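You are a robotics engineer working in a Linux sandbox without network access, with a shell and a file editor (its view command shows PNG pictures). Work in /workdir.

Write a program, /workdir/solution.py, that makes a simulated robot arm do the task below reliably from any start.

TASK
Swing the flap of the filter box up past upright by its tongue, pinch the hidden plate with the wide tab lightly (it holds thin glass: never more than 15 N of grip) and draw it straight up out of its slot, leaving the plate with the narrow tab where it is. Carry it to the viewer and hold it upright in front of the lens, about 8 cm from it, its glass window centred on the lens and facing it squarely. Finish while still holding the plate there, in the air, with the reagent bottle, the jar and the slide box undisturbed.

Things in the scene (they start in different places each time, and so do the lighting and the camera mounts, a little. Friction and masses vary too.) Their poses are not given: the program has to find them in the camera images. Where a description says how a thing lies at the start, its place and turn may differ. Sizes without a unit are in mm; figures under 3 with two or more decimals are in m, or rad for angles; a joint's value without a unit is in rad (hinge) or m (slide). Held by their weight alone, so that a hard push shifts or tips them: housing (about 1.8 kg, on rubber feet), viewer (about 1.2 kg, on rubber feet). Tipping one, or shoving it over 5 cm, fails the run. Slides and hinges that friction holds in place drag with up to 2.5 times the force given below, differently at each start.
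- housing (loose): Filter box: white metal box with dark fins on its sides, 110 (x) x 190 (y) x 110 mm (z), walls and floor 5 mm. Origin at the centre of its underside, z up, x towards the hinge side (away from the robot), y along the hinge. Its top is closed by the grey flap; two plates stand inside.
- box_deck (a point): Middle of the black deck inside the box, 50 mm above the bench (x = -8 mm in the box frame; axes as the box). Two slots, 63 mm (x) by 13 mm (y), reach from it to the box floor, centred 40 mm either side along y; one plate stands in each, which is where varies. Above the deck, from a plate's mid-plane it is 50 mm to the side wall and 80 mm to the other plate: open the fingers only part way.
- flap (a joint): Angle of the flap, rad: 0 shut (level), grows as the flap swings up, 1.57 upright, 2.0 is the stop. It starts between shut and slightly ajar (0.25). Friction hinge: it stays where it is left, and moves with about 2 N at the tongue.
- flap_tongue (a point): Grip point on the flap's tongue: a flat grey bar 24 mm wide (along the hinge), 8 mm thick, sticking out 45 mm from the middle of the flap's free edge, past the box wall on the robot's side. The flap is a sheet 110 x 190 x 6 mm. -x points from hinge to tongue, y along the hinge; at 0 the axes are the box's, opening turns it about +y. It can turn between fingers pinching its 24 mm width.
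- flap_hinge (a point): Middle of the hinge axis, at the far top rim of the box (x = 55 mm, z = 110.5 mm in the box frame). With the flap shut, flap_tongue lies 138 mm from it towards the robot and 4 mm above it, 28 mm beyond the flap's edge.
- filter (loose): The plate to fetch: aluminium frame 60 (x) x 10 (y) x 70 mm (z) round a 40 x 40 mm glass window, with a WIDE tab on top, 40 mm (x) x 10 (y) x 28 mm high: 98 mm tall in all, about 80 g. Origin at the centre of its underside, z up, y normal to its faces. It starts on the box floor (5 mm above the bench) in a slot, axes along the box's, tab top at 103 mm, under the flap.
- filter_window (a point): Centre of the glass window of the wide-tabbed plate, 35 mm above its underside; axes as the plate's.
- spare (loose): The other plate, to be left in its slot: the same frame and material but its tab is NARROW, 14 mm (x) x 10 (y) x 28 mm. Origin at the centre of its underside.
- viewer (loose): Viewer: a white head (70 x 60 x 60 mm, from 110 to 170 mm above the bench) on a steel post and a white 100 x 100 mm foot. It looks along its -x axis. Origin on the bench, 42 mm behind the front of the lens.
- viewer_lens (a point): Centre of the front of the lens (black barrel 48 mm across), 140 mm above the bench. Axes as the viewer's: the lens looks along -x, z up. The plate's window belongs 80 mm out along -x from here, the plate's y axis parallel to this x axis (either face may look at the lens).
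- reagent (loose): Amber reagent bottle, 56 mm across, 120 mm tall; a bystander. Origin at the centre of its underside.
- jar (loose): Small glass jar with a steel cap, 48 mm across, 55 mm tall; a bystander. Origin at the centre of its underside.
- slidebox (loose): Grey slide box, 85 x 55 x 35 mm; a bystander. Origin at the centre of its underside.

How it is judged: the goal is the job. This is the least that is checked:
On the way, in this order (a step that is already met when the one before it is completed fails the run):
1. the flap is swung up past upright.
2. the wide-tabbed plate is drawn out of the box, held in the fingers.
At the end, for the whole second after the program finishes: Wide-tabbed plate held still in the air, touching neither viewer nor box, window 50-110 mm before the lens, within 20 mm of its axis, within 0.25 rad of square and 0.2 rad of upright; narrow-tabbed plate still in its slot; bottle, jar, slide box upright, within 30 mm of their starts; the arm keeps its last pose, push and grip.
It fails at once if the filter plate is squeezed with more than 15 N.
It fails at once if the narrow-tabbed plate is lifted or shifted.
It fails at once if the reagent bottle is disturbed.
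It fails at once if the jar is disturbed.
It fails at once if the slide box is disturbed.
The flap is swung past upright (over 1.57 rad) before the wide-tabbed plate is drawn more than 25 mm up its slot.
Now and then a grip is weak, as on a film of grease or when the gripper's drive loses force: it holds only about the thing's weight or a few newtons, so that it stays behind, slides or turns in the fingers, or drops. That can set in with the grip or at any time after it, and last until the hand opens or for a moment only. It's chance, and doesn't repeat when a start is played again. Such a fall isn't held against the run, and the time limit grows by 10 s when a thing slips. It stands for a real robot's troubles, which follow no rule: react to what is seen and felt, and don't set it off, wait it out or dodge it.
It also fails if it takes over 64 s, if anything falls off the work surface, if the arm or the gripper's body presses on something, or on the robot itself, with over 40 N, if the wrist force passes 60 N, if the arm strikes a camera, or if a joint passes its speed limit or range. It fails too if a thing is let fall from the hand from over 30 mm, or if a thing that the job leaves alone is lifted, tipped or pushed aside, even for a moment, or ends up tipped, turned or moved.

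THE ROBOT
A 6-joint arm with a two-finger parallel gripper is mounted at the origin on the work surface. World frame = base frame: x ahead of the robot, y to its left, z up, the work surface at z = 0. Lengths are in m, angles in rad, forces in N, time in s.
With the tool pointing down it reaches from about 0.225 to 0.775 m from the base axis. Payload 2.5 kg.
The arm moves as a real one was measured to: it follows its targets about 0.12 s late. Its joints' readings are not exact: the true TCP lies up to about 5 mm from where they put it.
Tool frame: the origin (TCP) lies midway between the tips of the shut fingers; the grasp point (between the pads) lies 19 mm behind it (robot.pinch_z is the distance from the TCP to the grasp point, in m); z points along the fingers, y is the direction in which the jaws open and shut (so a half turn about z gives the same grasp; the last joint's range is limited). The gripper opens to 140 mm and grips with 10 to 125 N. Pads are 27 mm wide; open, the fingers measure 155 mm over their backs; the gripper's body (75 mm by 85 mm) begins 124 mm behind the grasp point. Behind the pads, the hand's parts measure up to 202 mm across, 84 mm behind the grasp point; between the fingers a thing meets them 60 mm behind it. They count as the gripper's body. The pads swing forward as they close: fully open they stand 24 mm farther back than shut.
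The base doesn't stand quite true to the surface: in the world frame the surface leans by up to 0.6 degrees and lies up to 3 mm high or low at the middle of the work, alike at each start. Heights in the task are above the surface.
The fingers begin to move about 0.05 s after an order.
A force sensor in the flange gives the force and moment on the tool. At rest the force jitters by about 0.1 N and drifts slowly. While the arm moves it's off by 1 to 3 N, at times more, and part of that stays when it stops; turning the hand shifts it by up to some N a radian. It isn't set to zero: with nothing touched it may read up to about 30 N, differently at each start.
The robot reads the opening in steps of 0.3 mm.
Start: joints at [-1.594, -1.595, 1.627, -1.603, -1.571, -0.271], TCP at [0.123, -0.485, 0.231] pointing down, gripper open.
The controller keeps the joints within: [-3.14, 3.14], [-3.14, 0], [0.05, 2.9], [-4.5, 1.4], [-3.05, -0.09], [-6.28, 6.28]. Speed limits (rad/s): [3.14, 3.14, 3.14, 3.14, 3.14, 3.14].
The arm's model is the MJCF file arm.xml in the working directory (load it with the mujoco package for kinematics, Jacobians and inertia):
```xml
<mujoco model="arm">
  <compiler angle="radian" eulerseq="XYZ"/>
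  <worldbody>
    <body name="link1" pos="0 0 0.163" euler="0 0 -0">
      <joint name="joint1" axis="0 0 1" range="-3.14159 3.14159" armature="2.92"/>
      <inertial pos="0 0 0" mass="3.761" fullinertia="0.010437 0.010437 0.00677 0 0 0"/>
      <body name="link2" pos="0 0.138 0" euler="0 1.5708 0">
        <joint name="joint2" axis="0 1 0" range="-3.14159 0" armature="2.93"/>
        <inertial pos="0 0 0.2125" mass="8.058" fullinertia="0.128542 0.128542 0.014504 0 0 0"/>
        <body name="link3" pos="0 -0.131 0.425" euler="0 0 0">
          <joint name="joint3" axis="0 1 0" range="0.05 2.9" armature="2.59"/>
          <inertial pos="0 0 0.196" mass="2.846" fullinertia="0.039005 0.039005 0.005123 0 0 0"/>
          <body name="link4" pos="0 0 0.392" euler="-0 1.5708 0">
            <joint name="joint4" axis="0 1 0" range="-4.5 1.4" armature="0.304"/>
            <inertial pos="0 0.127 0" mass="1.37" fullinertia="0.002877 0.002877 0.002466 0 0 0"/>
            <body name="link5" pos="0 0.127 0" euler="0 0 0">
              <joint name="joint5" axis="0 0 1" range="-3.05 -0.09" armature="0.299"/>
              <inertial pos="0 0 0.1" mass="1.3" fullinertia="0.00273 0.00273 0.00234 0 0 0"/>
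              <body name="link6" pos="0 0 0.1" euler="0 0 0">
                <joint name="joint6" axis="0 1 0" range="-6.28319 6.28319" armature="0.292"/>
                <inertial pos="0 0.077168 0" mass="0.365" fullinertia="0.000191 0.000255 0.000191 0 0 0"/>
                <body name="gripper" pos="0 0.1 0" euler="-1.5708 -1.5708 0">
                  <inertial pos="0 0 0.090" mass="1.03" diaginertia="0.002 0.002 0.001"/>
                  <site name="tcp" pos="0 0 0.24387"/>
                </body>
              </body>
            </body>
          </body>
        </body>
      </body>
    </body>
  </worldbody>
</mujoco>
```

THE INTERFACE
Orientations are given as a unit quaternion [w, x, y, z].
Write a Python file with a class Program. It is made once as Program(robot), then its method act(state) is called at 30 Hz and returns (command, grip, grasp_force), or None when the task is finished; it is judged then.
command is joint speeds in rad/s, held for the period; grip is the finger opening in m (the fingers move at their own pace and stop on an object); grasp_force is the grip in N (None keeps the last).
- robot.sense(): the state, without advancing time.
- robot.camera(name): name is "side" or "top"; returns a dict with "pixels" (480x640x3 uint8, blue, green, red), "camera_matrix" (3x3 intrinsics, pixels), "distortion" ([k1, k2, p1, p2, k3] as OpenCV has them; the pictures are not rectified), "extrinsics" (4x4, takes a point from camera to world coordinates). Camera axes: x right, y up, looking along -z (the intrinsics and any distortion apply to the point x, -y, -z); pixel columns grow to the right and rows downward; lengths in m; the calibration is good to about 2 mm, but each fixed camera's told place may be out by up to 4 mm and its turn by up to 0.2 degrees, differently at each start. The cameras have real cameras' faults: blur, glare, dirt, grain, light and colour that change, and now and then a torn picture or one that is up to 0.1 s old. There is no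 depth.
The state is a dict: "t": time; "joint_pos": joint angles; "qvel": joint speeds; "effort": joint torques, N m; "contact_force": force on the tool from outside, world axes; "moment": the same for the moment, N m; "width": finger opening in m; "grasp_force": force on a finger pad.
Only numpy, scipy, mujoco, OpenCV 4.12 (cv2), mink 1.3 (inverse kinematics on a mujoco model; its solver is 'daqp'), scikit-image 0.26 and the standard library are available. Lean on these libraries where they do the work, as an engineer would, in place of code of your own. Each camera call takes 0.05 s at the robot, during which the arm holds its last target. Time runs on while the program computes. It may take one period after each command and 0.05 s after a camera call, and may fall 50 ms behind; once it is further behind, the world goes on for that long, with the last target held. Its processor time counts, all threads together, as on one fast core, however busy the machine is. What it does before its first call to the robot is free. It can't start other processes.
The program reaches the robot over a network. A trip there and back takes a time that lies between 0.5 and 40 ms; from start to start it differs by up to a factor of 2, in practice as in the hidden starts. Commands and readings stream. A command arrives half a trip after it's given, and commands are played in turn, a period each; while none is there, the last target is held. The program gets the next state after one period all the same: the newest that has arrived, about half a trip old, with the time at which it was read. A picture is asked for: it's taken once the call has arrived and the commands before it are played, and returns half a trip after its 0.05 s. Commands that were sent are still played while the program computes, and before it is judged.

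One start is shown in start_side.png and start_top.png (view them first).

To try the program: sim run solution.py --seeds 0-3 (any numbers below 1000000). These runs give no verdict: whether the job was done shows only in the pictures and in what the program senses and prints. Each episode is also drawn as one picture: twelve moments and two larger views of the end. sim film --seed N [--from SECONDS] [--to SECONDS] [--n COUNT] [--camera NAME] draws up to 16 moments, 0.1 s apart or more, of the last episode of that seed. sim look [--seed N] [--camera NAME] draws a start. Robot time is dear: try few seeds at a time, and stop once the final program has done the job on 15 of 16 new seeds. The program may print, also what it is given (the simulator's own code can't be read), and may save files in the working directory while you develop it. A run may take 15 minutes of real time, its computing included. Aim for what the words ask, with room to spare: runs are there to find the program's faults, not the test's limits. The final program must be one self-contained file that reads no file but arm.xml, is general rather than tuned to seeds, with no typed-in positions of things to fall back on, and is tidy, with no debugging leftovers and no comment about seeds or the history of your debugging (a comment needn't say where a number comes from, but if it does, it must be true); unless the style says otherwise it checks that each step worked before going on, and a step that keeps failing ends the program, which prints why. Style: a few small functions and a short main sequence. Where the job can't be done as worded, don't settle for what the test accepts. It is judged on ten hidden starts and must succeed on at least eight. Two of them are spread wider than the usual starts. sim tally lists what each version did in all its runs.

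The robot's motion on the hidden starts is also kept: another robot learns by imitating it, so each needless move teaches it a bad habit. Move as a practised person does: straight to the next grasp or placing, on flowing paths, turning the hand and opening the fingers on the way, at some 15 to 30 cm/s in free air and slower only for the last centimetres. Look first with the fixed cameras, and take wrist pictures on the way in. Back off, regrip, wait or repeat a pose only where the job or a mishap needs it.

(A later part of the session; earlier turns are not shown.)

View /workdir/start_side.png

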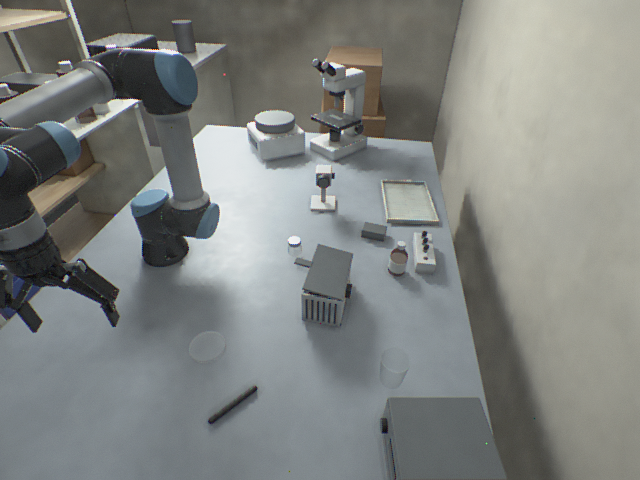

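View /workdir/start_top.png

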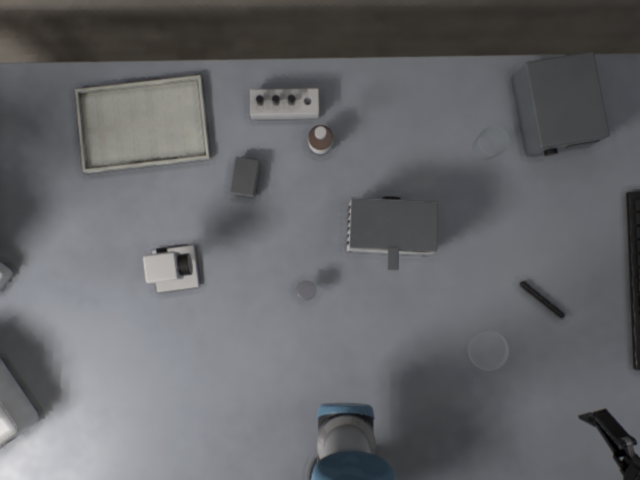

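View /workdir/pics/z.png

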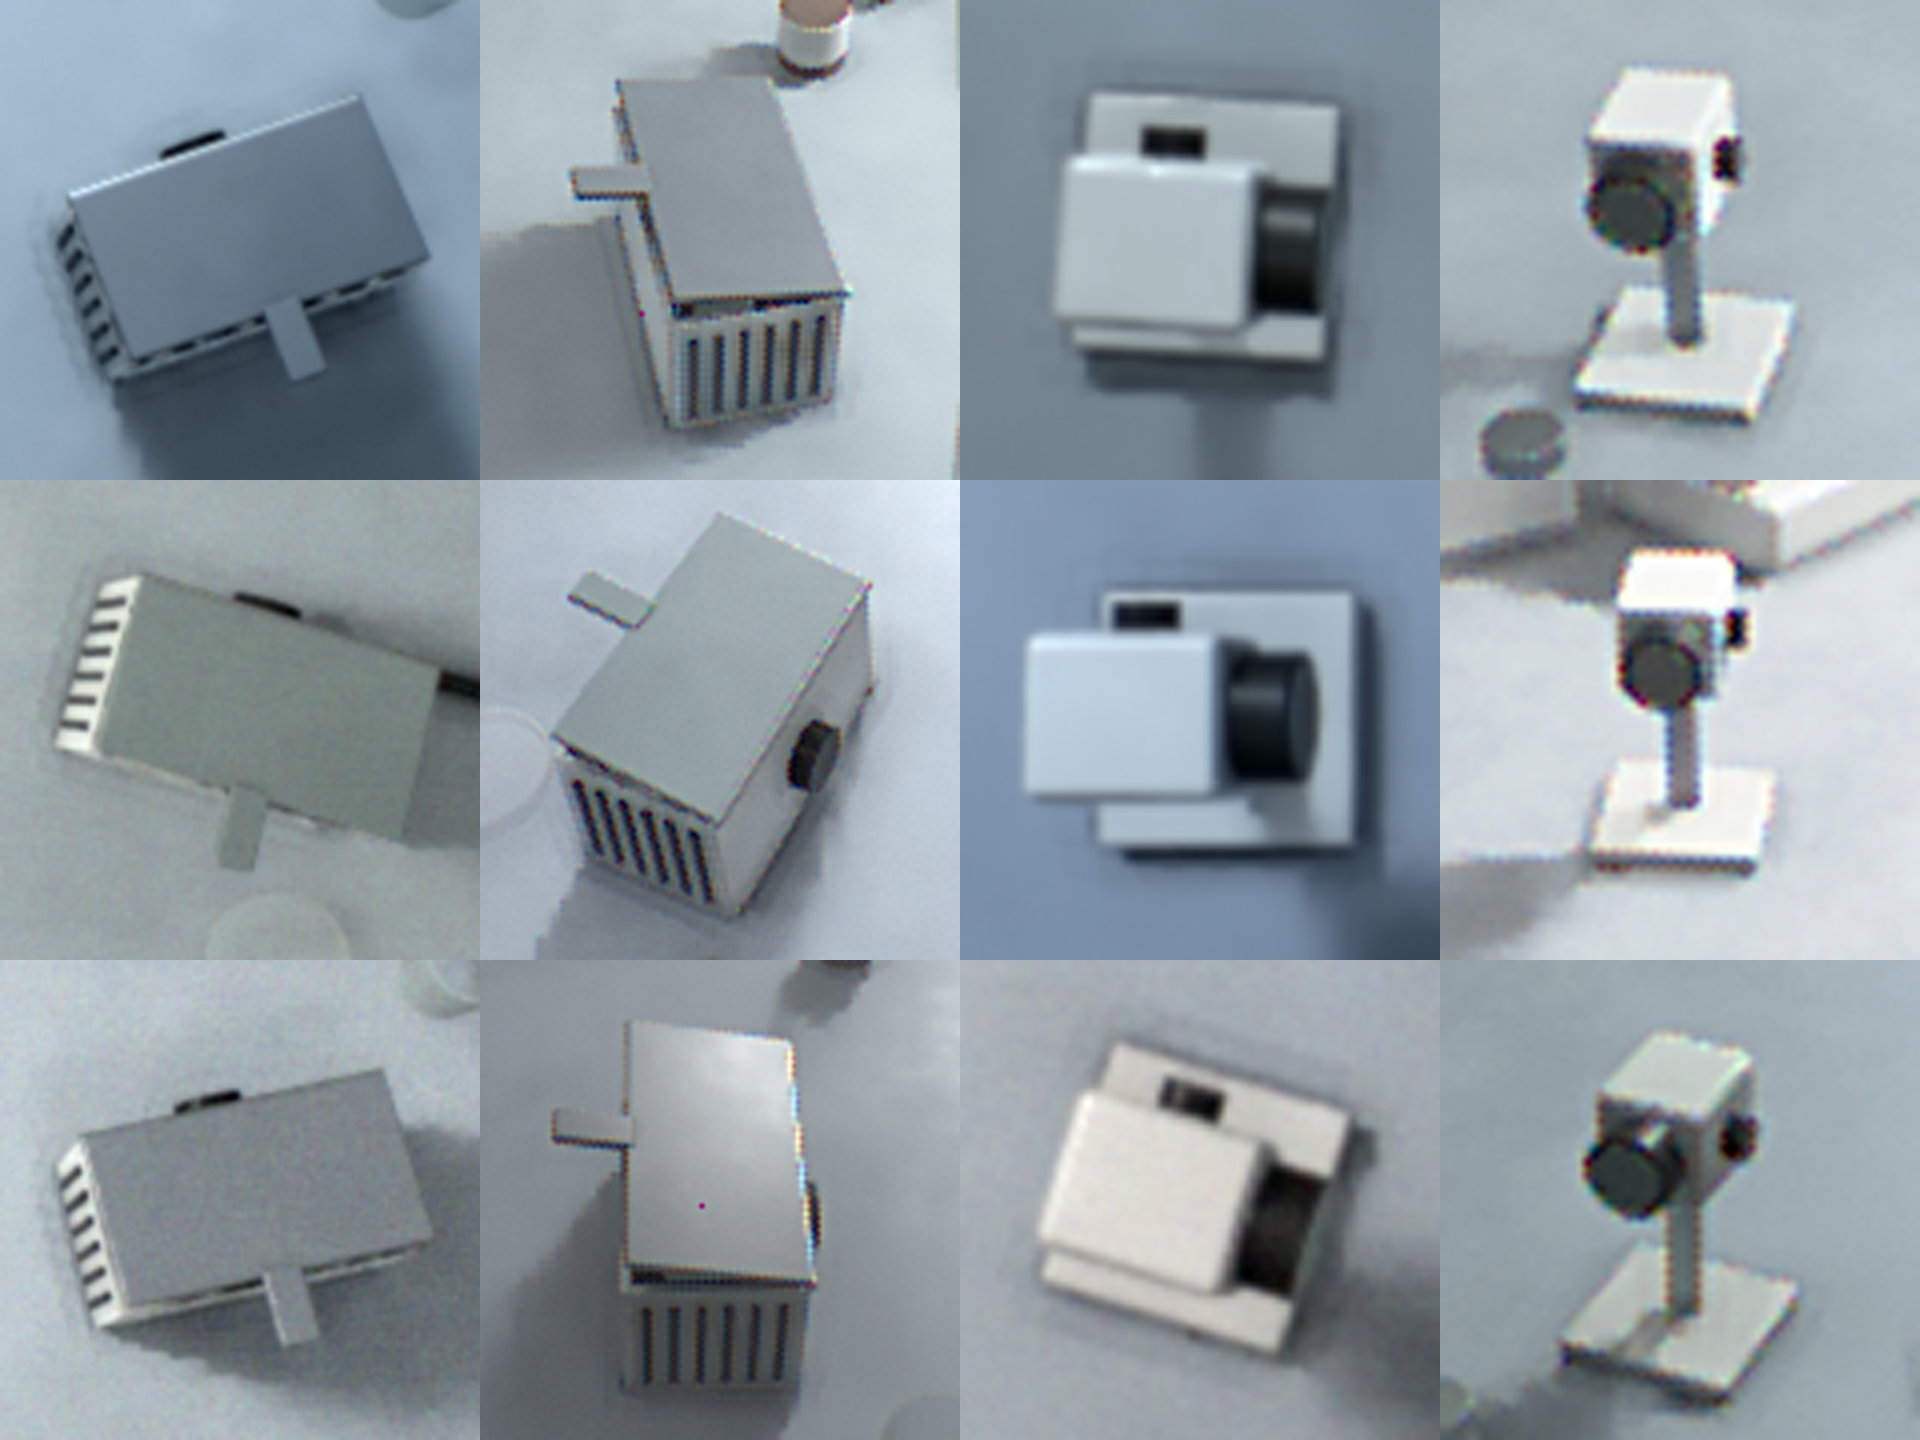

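```bash
cd /workdir; cat > vis.py <<'E'
import cv2
import numpy as np
from scipy.optimize import minimize
from scipy.spatial.transform import Rotation

cv2.setNumThreads(1)

def rot(axis, angle):
    return Rotation.from_euler(axis, angle).as_matrix()

class View:
    """One camera's undistorted picture, with its edges as a field of unsigned directions."""
    def __init__(self, shots):
        K, pose = shots[0]["camera_matrix"], shots[0]["extrinsics"]
        pixels = np.mean([s["pixels"] for s in shots], axis=0, dtype=np.float32)
        self.grey = cv2.undistort(np.log(pixels.mean(axis=2) + 10), K, shots[0]["distortion"])
        self.eye = pose[:3, 3]
        self.matrix = K @ np.diag([1, -1, -1]) @ pose[:3, :3].T
        smooth = cv2.GaussianBlur(self.grey, (0, 0), 0.7)
        gx, gy = (cv2.Sobel(smooth, cv2.CV_32F, *d, scale=1 / 8) for d in ((1, 0), (0, 1)))
        size = np.hypot(gx, gy) + 1e-6
        local = cv2.GaussianBlur(size, (0, 0), 2.0)
        weight = 1 / (size * (local + 0.01 + 0.5*size))
        self.sharp = np.dstack([(gx * gx - gy * gy) * weight, 2 * gx * gy * weight])
        self.soft = cv2.GaussianBlur(self.sharp, (0, 0), 1.8)

    def project(self, points):
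        p = (points - self.eye) @ self.matrix.T
        return p[..., :2] / p[..., 2:]
E
cat > t1.py <<'E'
from vis import *
import pickle
o=[]
for i in (8,10):
    d=pickle.load(open(f'data/c{i}.pkl','rb'))
    r=[]
    for n in ('top','side'):
        v=View(d[n]); r.append((np.hypot(*v.sharp.transpose(2,0,1))*200).clip(0,255).astype('uint8'))
        print(np.abs(d[n][0]['pixels'].astype(int)-d[n][1]['pixels']).mean())
    o.append(np.hstack(r))
cv2.imwrite('pics/z.png',np.vstack(o))
import mujoco
m=mujoco.MjModel.from_xml_path('arm.xml');d=mujoco.MjData(m);d.qpos[:]=[-1.594, -1.595, 1.627, -1.603, -1.571, -0.271];mujoco.mj_forward(m,d);print(d.site_xpos,d.site_xmat.reshape(3,3))
E
python t1.py
```

View /workdir/pics/z.png

```text
6.4791048177083335
1.5645073784722223
0.6412065972222222
9.473173828125
[[ 0.12271955 -0.48456075  0.23148191]] [[ 2.45271750e-01 -9.69454343e-01 -2.11734475e-04]
 [-9.69454357e-01 -2.45271711e-01 -1.92449331e-04]
 [ 1.34638363e-04  2.52469293e-04 -9.99999959e-01]]
```

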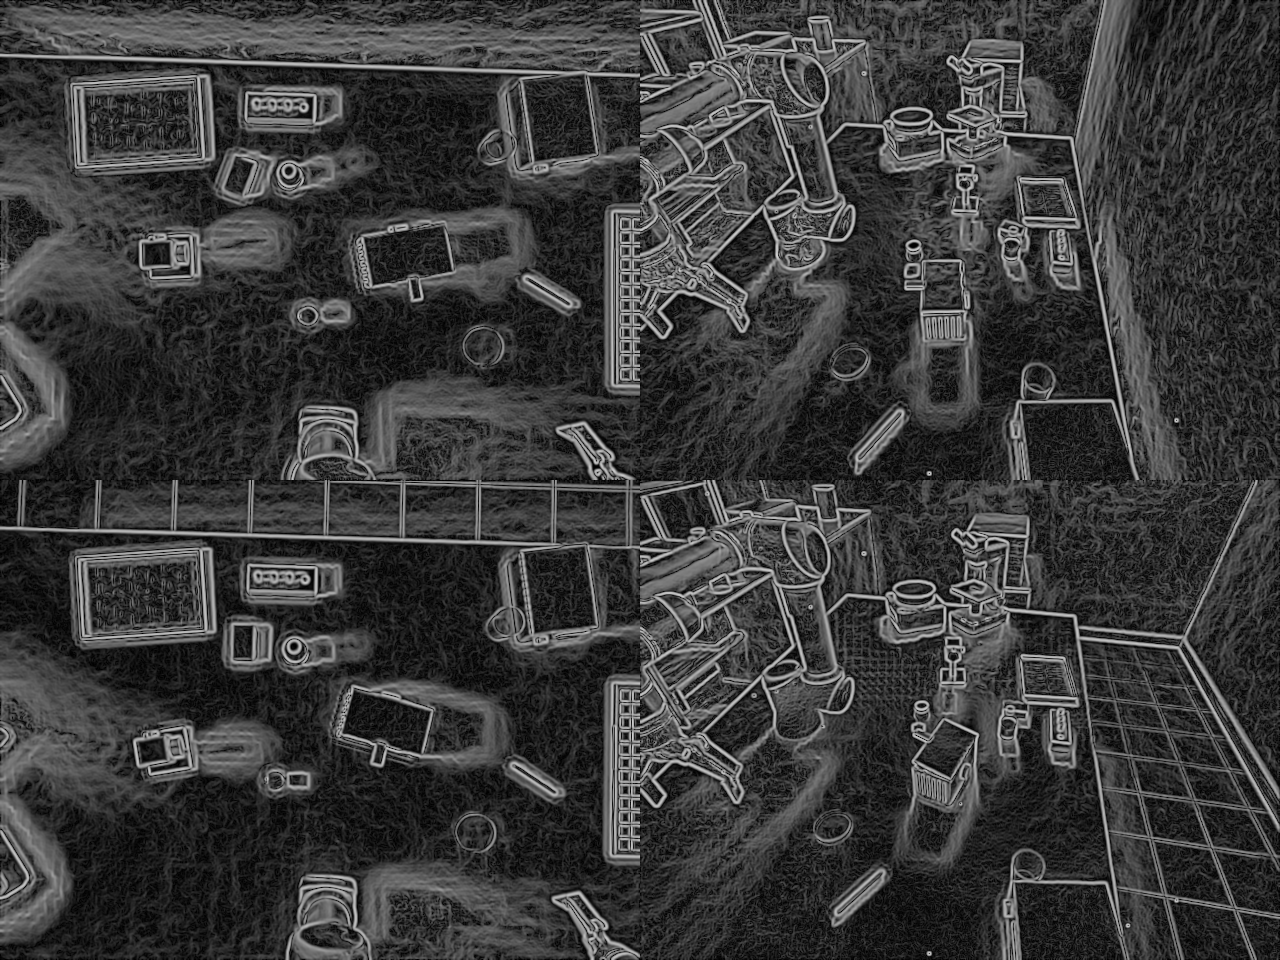

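```bash
cd /workdir; cat > vis.py <<'E'
import itertools

import cv2
import numpy as np
from scipy import ndimage, optimize

cv2.setNumThreads(1)
MM = 1e-3
HINGE = np.array([55, 0, 110.5]) * MM


def frame(place=(0, 0, 0), turn=(0, 0, 0)):
    """4x4 pose from a position and a rotation vector."""
    pose = np.eye(4)
    pose[:3, :3] = cv2.Rodrigues(np.array(turn, float))[0]
    pose[:3, 3] = place
    return pose


def apply(pose, points):
    return points @ pose[:3, :3].T + pose[:3, 3]


class Shape:
    """A rigid part: blocks (two corners, mm) that hide things, and short pieces of its edges."""

    def __init__(self, blocks, lines=(), hiders=(), step=7):
        self.blocks = np.array([*blocks, *hiders], float) * MM
        lines = list(lines)
        for low, high in blocks:
            corners = itertools.product(*zip(low, high))
            lines += [(a, b) for a, b in itertools.combinations(corners, 2)
                      if np.count_nonzero(np.subtract(a, b)) == 1]
        pieces = []
        for a, b in lines:
            count = round(np.linalg.norm(np.subtract(a, b)) / step)
            knots = np.linspace(a, b, count + 1) * MM
            pieces += zip(knots[:-1], knots[1:])
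        self.pieces = np.array(pieces)

    def hides(self, points, eye):
        """Which of the points lie behind one of the blocks (all in the part's frame)."""
        ray = (eye - points)[:, None, None]
        hits = (self.blocks + [[0.2 * MM], [-0.2 * MM]] - points[:, None, None]) / (ray + 1e-12)
        enter, leave = hits.min(axis=2).max(axis=2), hits.max(axis=2).min(axis=2)
        return ((enter < leave) & (leave > 0)).any(axis=1)


def ring(x, z, radius):
    rim = [(x, radius * np.cos(a), z + radius * np.sin(a)) for a in np.linspace(0, 2 * np.pi, 21)]
    return list(zip(rim[:-1], rim[1:]))


def make(fp=16, fw=3, f0=15, f1=95, hx0=-15, fx=15, ft=12, sz=0, fy=96):
    global HOUSING, FLAP, VIEWER
    FINS = [((x + side*fw, y, f0), (x + side*fw, y, f1)) for x in (np.arange(6)-2.5)*fp for side in (-1, 1) for y in (-fy, fy)]
    HOUSING = Shape([((-55, -95, 0), (55, 95, 110))], FINS)
    FLAP = Shape([((-110, -95, sz), (0, 95, sz+6)), ((-155, -12, 0), (-110, 12, 8))])
    VIEWER = Shape([((hx0, -30, 110), (hx0+70, 30, 170)), ((fx-50, -50, 0), (fx+50, 50, ft))],
               ring(-42, 140, 24) + [((-42, y, 140), (hx0, y, 140)) for y in (-24, 24)],
               [((-41, -20, 120), (hx0, 20, 160))])
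make()


def standing(x, y, yaw):
    return frame((x, y, 0), (0, 0, yaw))


def box_model(x, y, yaw, angle):
    box = standing(x, y, yaw)
    return [(HOUSING, box), (FLAP, box @ frame(HINGE, (0, angle, 0)))]


def viewer_model(x, y, yaw):
    return [(VIEWER, standing(x, y, yaw))]


class View:
    """One camera's undistorted picture. Edges are complex numbers: strength, and twice the direction."""

    def __init__(self, shots):
        lens, pose = shots[0]["camera_matrix"], shots[0]["extrinsics"]
        self.eye = pose[:3, 3]
        self.matrix = lens @ np.diag([1, -1, -1]) @ pose[:3, :3].T
        grey = np.mean([cv2.cvtColor(s["pixels"], cv2.COLOR_BGR2GRAY) for s in shots], 0, np.float32)
        self.grey = np.log(cv2.undistort(grey, lens, shots[0]["distortion"]) + 10)
        smooth = cv2.GaussianBlur(self.grey, (0, 0), 0.7)
        gx, gy = (cv2.Sobel(smooth, cv2.CV_32F, *d, scale=1 / 8) for d in ((1, 0), (0, 1)))
        size = np.hypot(gx, gy) + 1e-6
        weight = 1 / (size * (0.01 + 0.5 * size + cv2.GaussianBlur(size, (0, 0), 2)))
        self.sharp = np.dstack([(gy * gy - gx * gx) * weight, -2 * gx * gy * weight])
        self.soft = cv2.GaussianBlur(self.sharp, (0, 0), 1.8)

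    def project(self, points):
        p = (points - self.eye) @ self.matrix.T
        return p[..., :2] / p[..., 2:]

    def visible(self, parts):
        """For each part, the edge pieces that no part hides from this camera."""
        kept = []
        for shape, pose in parts:
            middles = apply(pose, shape.pieces.mean(axis=1))
            hidden = np.zeros(len(middles), bool)
            for other, other_pose in parts:
                back = np.linalg.inv(other_pose)
                hidden |= other.hides(apply(back, middles), apply(back, self.eye))
            kept.append(shape.pieces[~hidden])
        return kept

    def outline(self, parts, kept):
        """Middles (world) of the kept pieces, and the edge each should leave in the picture."""
        pieces = np.concatenate([apply(pose, k) for (_, pose), k in zip(parts, kept)])
        ends = self.project(pieces)
        dx, dy = (ends[:, 1] - ends[:, 0]).T
        edge = np.stack([dx * dx - dy * dy, 2 * dx * dy], -1) / (np.hypot(dx, dy)[:, None] + 1e-9)
        return pieces.mean(axis=1), edge / np.linalg.norm(edge, axis=1).sum()

    def match(self, field, pixels, edge):
        """Mean agreement of the expected edges with the picture, for each row of pixels."""
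        found = cv2.remap(field, pixels.astype(np.float32), None, cv2.INTER_LINEAR)
        return found.reshape(len(pixels), -1) @ edge.ravel()


def refine(views, model, guess, steps, sharp=True):
    """Fit the model's parameters. Each picture may shift a little, for its camera's mounting error."""
    kept = [view.visible(model(*guess)) for view in views]
    n = len(guess)

    def cost(v):
        parts = model(*(guess + v[:n] * steps))
        shifts = v[n:].reshape(-1, 2)
        total = 0
        for view, k, shift in zip(views, kept, shifts):
            points, edge = view.outline(parts, k)
            total += view.match(view.sharp if sharp else view.soft, view.project(points)[None] + shift, edge)[0]
        return 0.003 * np.sum(shifts ** 2) - total / len(views)

    best = optimize.minimize(cost, np.zeros(n + 2 * len(views)), method="SLSQP", options={"eps": 0.1, "ftol": 2e-4, "maxiter": 15})
    refine.shift=best.x[n:].reshape(-1,2)
    return guess + best.x[:n] * steps, -best.fun


def search(views, model, yaws, rest=()):
    """Best few (x, y, yaw) of a model over the part of the bench that the arm can reach."""
    xs, ys = np.arange(0.2, 0.8, 0.01), np.arange(-0.55, 0.65, 0.01)
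    grid = np.stack(np.meshgrid(xs, ys, [0], indexing="ij"), -1).reshape(-1, 3).astype(np.float32)
    centre = grid.mean(axis=0)
    found = []
    for yaw in yaws:
        parts = model(*centre[:2], yaw, *rest)
        places, scores = grid, np.zeros(len(grid))
        for view, thin, keep in zip(views, (3, 1), (60, 3)):
            points, edge = view.outline(parts, view.visible(parts))
            pixels = view.project(points[::thin] - centre + places[:, None])
            scores = scores + view.match(view.soft, pixels, edge[::thin] * thin)
            order = np.argsort(-scores)[:keep]
            places, scores = places[order], scores[order]
        found += [(score, np.array([*place[:2], yaw, *rest])) for score, place in zip(scores, places)]
    return [guess for _, guess in sorted(found, key=lambda f: -f[0])]


def locate(views, model, yaws, rest=()):
    steps = np.array([0.0025, 0.0025, 0.03, 0.03])[:3 + len(rest)]
    fits = [refine(views, model, g, steps, sharp=False) for g in search(views, model, yaws, rest)[:3]]
    return refine(views, model, max(fits, key=lambda f: f[1])[0], steps)
E
cat > t1.py <<'E'
import os; os.environ['OPENBLAS_NUM_THREADS']='1'
import vis
from vis import *
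import pickle,time
def draw(v,parts,h,shift=0,S=300):
    pts,_=v.outline(parts,v.visible(parts)); p=v.project(pts)+shift; c=p.mean(0).round()
    f=S/(2*h); A=np.array([[f,0,S/2-f*c[0]],[0,f,S/2-f*c[1]]])
    im=cv2.warpAffine(np.exp(v.grey),A,(S,S),flags=cv2.INTER_CUBIC); im=cv2.cvtColor(cv2.normalize(im,None,0,255,cv2.NORM_MINMAX).astype('uint8'),cv2.COLOR_GRAY2BGR)
    for q in p@A[:,:2].T+A[:,2]: cv2.circle(im,tuple(q.round().astype(int)),1,(0,0,255),-1)
    return im
if __name__=='__main__':
  o=[];res={}
  for i in range(16):
    d=pickle.load(open(f'data/c{i}.pkl','rb'))
    t=time.process_time()
    vs=[View(d[n][:2]) for n in ('top','side')]
    b,sb=locate(vs,box_model,np.arange(-.9,.91,.1),(0.12,)); s1=refine.shift
    w,sw=locate(vs,viewer_model,np.pi/2+np.arange(-.9,.91,.15)); s2=refine.shift
    print(i,b.round(3),round(sb,2),s1.round(1).ravel(),w.round(3),round(sw,2),s2.round(1).ravel(),round(time.process_time()-t,2))
    res[i]=(b,w)
    o.append(np.hstack([draw(v,box_model(*b),60,s,240) for v,s in zip(vs,s1)]+[draw(v,viewer_model(*w),35,s,240) for v,s in zip(vs,s2)]))
  pickle.dump(res,open('res.pkl','wb'))
  cv2.imwrite('pics/z.png',np.hstack([np.vstack(o[:8]),np.vstack(o[8:])]))
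E
python t1.py
```

View /workdir/pics/z.png

```text
0 [ 0.508 -0.12  -0.342  0.012] 0.51 [-0.2 -1.  -0.1 -0.9] [0.472 0.23  1.575] 0.44 [ 0.  -0.7 -0.8 -0.6] 1.44
1 [ 0.631 -0.193  0.307  0.123] 0.48 [-0.  -0.3 -0.1  0.3] [0.387 0.239 1.488] 0.51 [-1.2  0.5  0.9  1. ] 1.2
2 [ 0.45  -0.314 -0.282  0.138] 0.52 [ 0.6 -0.5 -0.2 -0.5] [0.402 0.272 1.717] 0.5 [-0.3 -0.5 -0.4 -0.3] 1.19
3 [ 0.502 -0.22   0.064  0.13 ] 0.49 [ 0.1 -0.2  0.1 -0.1] [0.558 0.321 1.689] 0.5 [ 0.9 -0.7  0.3 -0.1] 1.11
4 [ 0.602 -0.099 -0.304  0.139] 0.53 [-0.1 -0.3  0.   0. ] [0.506 0.29  1.86 ] 0.49 [ 0.2 -0.5 -0.2 -0.7] 1.2
5 [ 0.563 -0.034 -0.132  0.175] 0.5 [ 0.  -0.4  0.4 -0.4] [0.467 0.423 1.561] 0.5 [-0.3 -0.3 -0.4 -0.9] 1.1
6 [ 0.5   -0.136 -0.094  0.153] 0.52 [ 0.8  0.1  1.  -1.6] [0.399 0.405 1.349] 0.47 [ 0.3  0.4  0.9 -0.6] 1.13
7 [ 0.57  -0.043 -0.186  0.116] 0.54 [ 0.3 -0.4 -0.4 -0.2] [0.507 0.234 1.771] 0.44 [ 0.1 -0.5 -0.3 -1.1] 1.29
8 [ 0.532 -0.179  0.197  0.113] 0.53 [-0.1 -0.1  0.2 -0. ] [0.522 0.343 1.639] 0.52 [ 0.7 -0.8 -0.6 -0.3] 1.17
9 [ 0.617 -0.259  0.207  0.173] 0.47 [ 0.1 -1.1 -0.7 -1. ] [0.474 0.413 1.716] 0.49 [-0.2 -1.4 -1.7 -1.4] 1.26
10 [ 0.54  -0.129 -0.25   0.151] 0.48 [ 0.9 -0.5  0.3 -2.4] [0.468 0.363 1.747] 0.49 [ 0.2 -0.4 -0.4 -1.9] 1.17
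11 [ 0.57  -0.288 -0.332  0.081] 0.44 [ 0.7  0.3  0.1 -0. ] [0.397 0.261 1.581] 0.5 [ 0.2  0.6  1.  -1. ] 1.16
12 [ 0.55  -0.109 -0.217  0.11 ] 0.43 [-0.2 -0.9 -0.4 -0. ] [0.423 0.27  1.871] 0.5 [-0.3 -1.3 -1.6 -0.5] 0.96
13 [ 0.559 -0.193 -0.178  0.133] 0.49 [ 0.6 -1.2 -1.1 -0.7] [0.505 0.213 1.251] 0.44 [ 0.7 -0.5 -1.  -0.8] 1.1
14 [ 0.476 -0.261  0.263  0.136] 0.56 [-0.9 -0.5 -0.5  0.3] [0.385 0.434 1.682] 0.53 [-0.5  0.1  0.3  0.7] 1.14
15 [ 0.641 -0.16  -0.337  0.22 ] 0.55 [ 0.1 -0.3 -0.1 -0.5] [0.496 0.46  1.35 ] 0.48 [-0.1  0.1  0.1  0.1] 1.19
```

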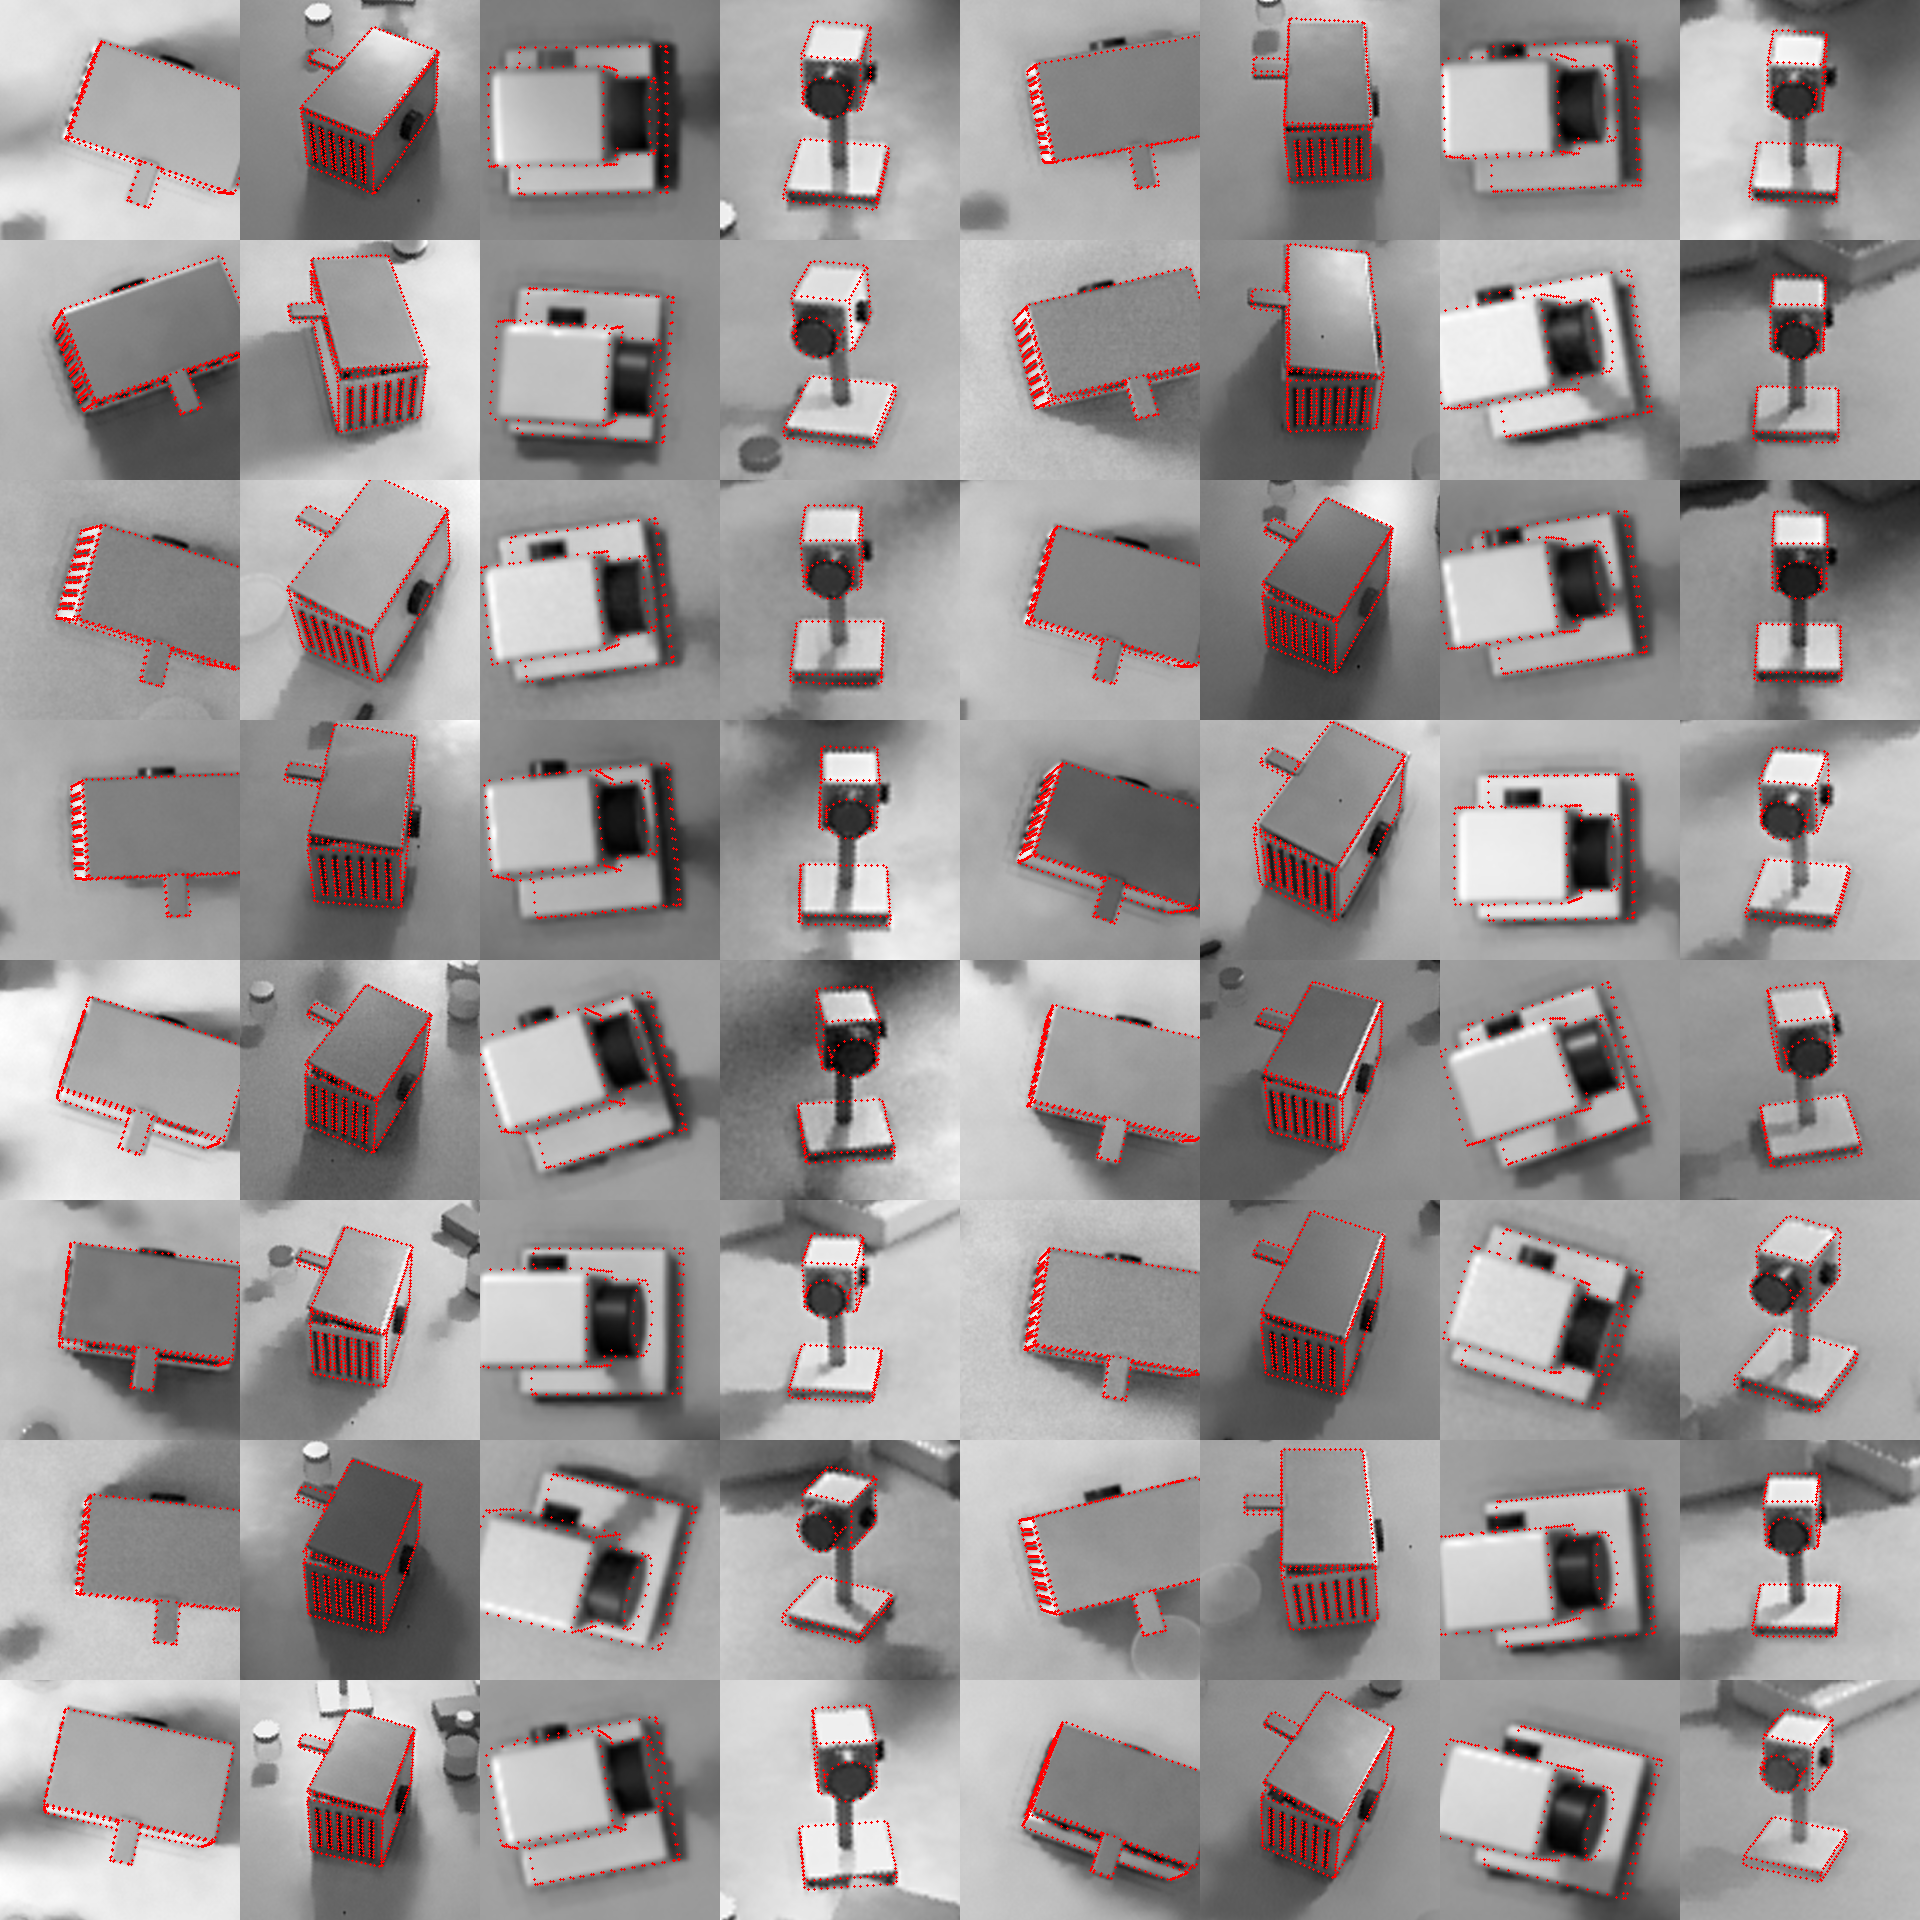

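```bash
cd /workdir; python - <<'E'
s=open('vis.py').read()
s=s.replace('self.grey = np.log(cv2.undistort(grey, lens, shots[0]["distortion"]) + 10)','self.grey = cv2.undistort(grey, lens, shots[0]["distortion"])')
s=s.replace('weight = 1 / (size * (0.01 + 0.5 * size + cv2.GaussianBlur(size, (0, 0), 2)))','weight = 1 / (size * (0.5 * size + cv2.GaussianBlur(size + 0.01 * (smooth + 10), (0, 0), 2)))')
open('vis.py','w').write(s)
E
sed -i 's/np.exp(v.grey)/v.grey/' t1.py
cat > t2.py <<'E'
import os; os.environ['OPENBLAS_NUM_THREADS']='1'
import vis,pickle
from vis import *
res=pickle.load(open('res.pkl','rb'))
V=[[View(pickle.load(open(f'data/c{i}.pkl','rb'))[n][:2]) for n in ('top','side')] for i in range(16)]
P=dict(fp=16, fw=3, f0=15, f1=95, hx0=-15, fx=15, ft=12, sz=0, fy=96)
def ev(k):
    make(**P); m=(box_model,viewer_model)[k]; st=np.array([.0025,.0025,.03,.03])[:4-k]
    o=[];sh=[]
    for i in range(16):
        o.append(refine(V[i],m,res[i][k],st)[1]); sh.append(refine.shift.ravel())
    return np.mean(o),np.mean(sh,0).round(1)
for rep in range(2):
  for name,k,vals in [('fp',0,[15,15.5,16,16.5,17]),('fw',0,[2,2.5,3,4]),('fy',0,[95,96,97,98,100]),('sz',0,[0,1,2]),('fx',1,[12,15,18,20,22,25]),('hx0',1,[-20,-17,-15,-12,-10]),('ft',1,[8,10,12,14,16,20])]:
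    r=[]
    for v in vals: P[name]=v; r.append(ev(k))
    j=np.argmax([a[0] for a in r]);P[name]=vals[j]; print(name,vals,np.round([a[0] for a in r],3),r[j][1])
print(P)
E
python t2.py
```

```text
fp [15, 15.5, 16, 16.5, 17] [0.497 0.504 0.505 0.501 0.499] [ 0.1 -0.4 -0.2 -0.4]
fw [2, 2.5, 3, 4] [0.499 0.506 0.505 0.511] [ 0.1 -0.4 -0.1 -0.4]
fy [95, 96, 97, 98, 100] [0.51  0.511 0.514 0.514 0.505] [ 0.1 -0.4 -0.1 -0.5]
sz [0, 1, 2] [0.514 0.514 0.513] [ 0.1 -0.3  0.  -0.5]
fx [12, 15, 18, 20, 22, 25] [0.479 0.489 0.499 0.523 0.541 0.541] [-0.1 -0.4 -0.3  0.2]
hx0 [-20, -17, -15, -12, -10] [0.522 0.541 0.541 0.525 0.508] [-0.1 -0.4 -0.3  0.2]
ft [8, 10, 12, 14, 16, 20] [0.539 0.543 0.541 0.537 0.529 0.493] [-0.1 -0.4 -0.3  0. ]
fp [15, 15.5, 16, 16.5, 17] [0.499 0.509 0.514 0.509 0.502] [ 0.1 -0.3  0.  -0.5]
fw [2, 2.5, 3, 4] [0.5   0.507 0.509 0.514] [ 0.1 -0.3  0.  -0.5]
fy [95, 96, 97, 98, 100] [0.509 0.511 0.513 0.514 0.503] [ 0.1 -0.3  0.  -0.5]
sz [0, 1, 2] [0.514 0.514 0.513] [ 0.1 -0.3  0.  -0.5]
fx [12, 15, 18, 20, 22, 25] [0.469 0.477 0.488 0.516 0.536 0.543] [-0.1 -0.4 -0.3  0. ]
hx0 [-20, -17, -15, -12, -10] [0.53  0.545 0.543 0.523 0.503] [-0.2 -0.4 -0.3 -0.1]
ft [8, 10, 12, 14, 16, 20] [0.545 0.545 0.541 0.535 0.525 0.488] [-0.2 -0.4 -0.3 -0.1]
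{'fp': 16, 'fw': 4, 'f0': 15, 'f1': 95, 'hx0': -17, 'fx': 25, 'ft': 10, 'sz': 1, 'fy': 98}
```

```bash
cd /workdir; sed -i 's/def make(.*/def make(fp=16, fw=3.5, f0=15, f1=95, hx0=-16, fx=24, ft=10, sz=1, fy=97):/' vis.py; python t1.py
cat > mot.py <<'E'
import mink, mujoco, pickle, uuid
from scipy.interpolate import BSpline
DT=1/30
DOWN=frame(turn=(np.pi,0,0))
class Arm:
    def __init__(self, robot, state):
        self.state=state
        self.config=mink.Configuration(mujoco.MjModel.from_xml_path('arm.xml'), state['joint_pos'].copy())
        self.task=mink.FrameTask('tcp','site',1.0,0.3)
        self.pinch=frame((0,0,robot.pinch_z))
        self.pose=self.config.get_transform_frame_to_world('tcp','site').as_matrix()@np.linalg.inv(self.pinch)
        self.grip=0.14; self.force=10
    def step(self,pose=None):
        if pose is not None: self.pose=pose
        self.task.set_target(mink.SE3.from_matrix(self.pose@self.pinch))
        v=mink.solve_ik(self.config,[self.task],DT,'daqp',damping=1e-6)
        v/=max(1,np.abs(v).max()/2.0)
        self.config.integrate_inplace(v,DT)
        self.state=yield v,self.grip,self.force
    def wait(self,t):
        for _ in range(round(t/DT)): yield from self.step()
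    def move(self,goal,via=(),speed=0.28,grip=None):
        start=self.pose; g0=self.grip
        pts=np.array([start[:3,3],*via,goal[:3,3]]); k=min(2,len(pts)-1)
        curve=BSpline(np.r_[[0]*k,np.linspace(0,1,len(pts)-k+1),[1]*k],pts,k)(np.linspace(0,1,300))
        s=np.r_[0,np.cumsum(np.linalg.norm(np.diff(curve,axis=0),axis=1))]
        turn=cv2.Rodrigues(goal[:3,:3]@start[:3,:3].T)[0].ravel()
        d=v=0
        while d<s[-1]:
            v=min(v+0.7*DT,speed,np.sqrt(2*0.35*(s[-1]-d))); d=min(s[-1],d+v*DT)
            u=min(1,d/s[-1]/0.85); u=u*u*(3-2*u)
            p=frame(turn=turn*u)@start; p[:3,3]=[np.interp(d,s,c) for c in curve.T]
            if grip is not None: self.grip=g0+(grip-g0)*u
            yield from self.step(p)
class Program:
    def __init__(s,robot): s.r=robot; s.g=None; s.log=[]; s.pics=[]; s.ph=''
    def look(s):
        sh=[[s.r.camera(n) for _ in range(2)] for n in('top','side')]; s.pics.append(sh); return [View(x) for x in sh]
    def close(s,arm,w0,w1):
        yield from arm.wait(0.3)
        for w in np.arange(w0,w1,-0.001):
            arm.grip=w; yield from arm.step()
        yield from arm.wait(0.3)
    def main(s,st):
        arm=s.arm=Arm(s.r,st)
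        vs=s.look()
        b,_=locate(vs,box_model,np.arange(-.9,.91,.1),(0.12,)); print(b); s.b=b
        box=standing(*b[:3])
        def at(a): return box@frame(HINGE+apply(frame(turn=(0,a,0)),np.array([-0.141,0,0.004])))@DOWN
        g=at(b[3]); s.ph='app'
        yield from arm.move(g,[g[:3,3]+[0,0,.09]],grip=0.055)
        s.ph='close'
        yield from s.close(arm,0.055,0.01)
        arm.force=20
        s.ph='swing'
        for u in np.linspace(0,1,75):
            yield from arm.step(at(b[3]+(1.82-b[3])*u*u*(3-2*u)))
        s.ph='open'
        yield from arm.wait(0.3)
        arm.grip=0.045
        yield from arm.wait(0.3)
        s.look()
        s.ph='up'
        yield from arm.move(box@frame((-0.008,0,0.26))@DOWN,[apply(box,np.array([0.09,0,0.32])),apply(box,np.array([0,0,0.32]))])
        yield from arm.wait(0.3)
        s.look()
    def act(s,st):
        try:
            if s.g is None: s.g=s.main(st); c=next(s.g)
            else: c=s.g.send(st)
        except StopIteration:
            k=uuid.uuid4().hex[:6]; pickle.dump((s.log,s.pics,s.b),open(f'data/r{k}.pkl','wb')); print('saved',k); return None
        s.log.append(dict(st,ph=s.ph,q=s.arm.config.q.copy(),pose=s.arm.pose,grip=c[1]))
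        return c
E
cat vis.py mot.py > exp.py
cat > run.sh <<'E'
sim run $1 --seeds $2 > last.log; cat last.log
python - <<'F'
import re,os
for blk in re.split(r'(?=^seed \d+:)',open('last.log').read(),flags=re.M):
    m=re.match(r'seed (\d+):.*?saved (\w+)',blk,re.S)
    if m: os.rename(f'data/r{m[2]}.pkl',f'data/run{m[1]}.pkl')
F
E
bash run.sh exp.py 1-2
```

```text
0 [ 0.509 -0.119 -0.344  0.071] 0.5 [ 0.3 -0.5 -0.2 -0.4] [0.472 0.229 1.597] 0.53 [-0.1 -0.7 -0.9 -0.2] 2.34
1 [ 0.63  -0.194  0.311  0.133] 0.49 [-0.5 -0.4 -0.1  0.9] [0.386 0.238 1.495] 0.56 [-0.7 -0.1  0.7  1.7] 1.87
2 [ 0.45  -0.314 -0.281  0.135] 0.53 [ 0.5 -0.4 -0.1 -0.5] [0.402 0.272 1.711] 0.57 [-0.3 -0.6 -0.4 -0.2] 1.39
3 [ 0.502 -0.219  0.064  0.139] 0.5 [ 0.7 -0.2  0.  -0.1] [0.559 0.321 1.679] 0.57 [-0.2 -0.1  0.1  0.3] 1.6
4 [ 0.602 -0.1   -0.299  0.153] 0.54 [-0.3 -0.4  0.1 -0.2] [0.507 0.289 1.888] 0.55 [-0.2 -0.3 -0.2 -0.4] 1.46
5 [ 0.561 -0.036 -0.14   0.223] 0.51 [-0.6 -0.1 -0.8  0.2] [0.467 0.425 1.561] 0.56 [ 0.2 -0.2 -0.6 -0. ] 1.29
6 [ 0.5   -0.136 -0.09   0.158] 0.52 [ 0.8  0.2  1.  -1.4] [0.399 0.405 1.342] 0.53 [ 0.   0.3  0.6 -0.1] 1.17
7 [ 0.57  -0.043 -0.186  0.116] 0.55 [ 0.3 -0.3 -0.3 -0.2] [0.507 0.234 1.793] 0.51 [-0.2 -0.3 -0.1 -0.7] 1.4
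8 [ 0.532 -0.179  0.197  0.113] 0.53 [-0.2 -0.2  0.2 -0. ] [0.522 0.345 1.636] 0.55 [-0.8 -0.7 -0.8  0.4] 1.09
9 [ 0.614 -0.26   0.17   0.18 ] 0.5 [ 0.6 -0.9 -0.7 -1. ] [0.474 0.414 1.725] 0.54 [-0.9 -1.5 -1.8 -0.4] 1.27
10 [ 0.541 -0.128 -0.247  0.155] 0.48 [ 1.  -0.2  0.1 -2.1] [0.468 0.363 1.753] 0.56 [-0.2 -0.5 -0.5 -1.3] 1.1
11 [ 0.571 -0.289 -0.345  0.064] 0.45 [ 0.7 -0.1  0.4 -0.1] [0.397 0.261 1.59 ] 0.55 [ 0.   0.5  0.7 -0.6] 1.22
12 [ 0.55  -0.108 -0.215  0.107] 0.44 [-0.3 -0.8 -0.2 -0. ] [0.424 0.269 1.886] 0.54 [-0.4 -1.3 -1.6  0. ] 1.02
13 [ 0.559 -0.194 -0.177  0.132] 0.5 [ 0.4 -1.1 -1.  -0.6] [0.504 0.214 1.259] 0.52 [ 0.6 -1.2 -1.1 -0.5] 1.11
14 [ 0.476 -0.261  0.264  0.131] 0.58 [-0.9 -0.6 -0.6  0.2] [0.384 0.434 1.688] 0.58 [-0.9 -0.3  0.4  1.2] 1.16
15 [ 0.641 -0.159 -0.33   0.218] 0.57 [-0.5 -0.6 -0.  -0.4] [0.496 0.46  1.355] 0.56 [-0.5  0.  -0.1  0.5] 1.27
seed 1: ran (11.92 s, 0.6 s of it while the program computed)
  peaks (forces smoothed over 0.04 s; joint_speed as a share of its limit): {'wrist_N': 9.27, 'joint_speed': 0.33}
  printed:
    [ 0.63035728 -0.19429966  0.31215427  0.13630072]
    saved 528e10
seed 2: ran (11.85 s, 1.2 s of it while the program computed)
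  peaks (forces smoothed over 0.04 s; joint_speed as a share of its limit): {'wrist_N': 8.25, 'joint_speed': 0.27}
  printed:
    [ 0.44988955 -0.31400193 -0.27903751  0.13501409]
    saved a7e16d
seed 1 drawn, picture: /workdir/pics/film_18_1.png
seed 2 drawn, picture: /workdir/pics/film_18_2.png
2 run
```

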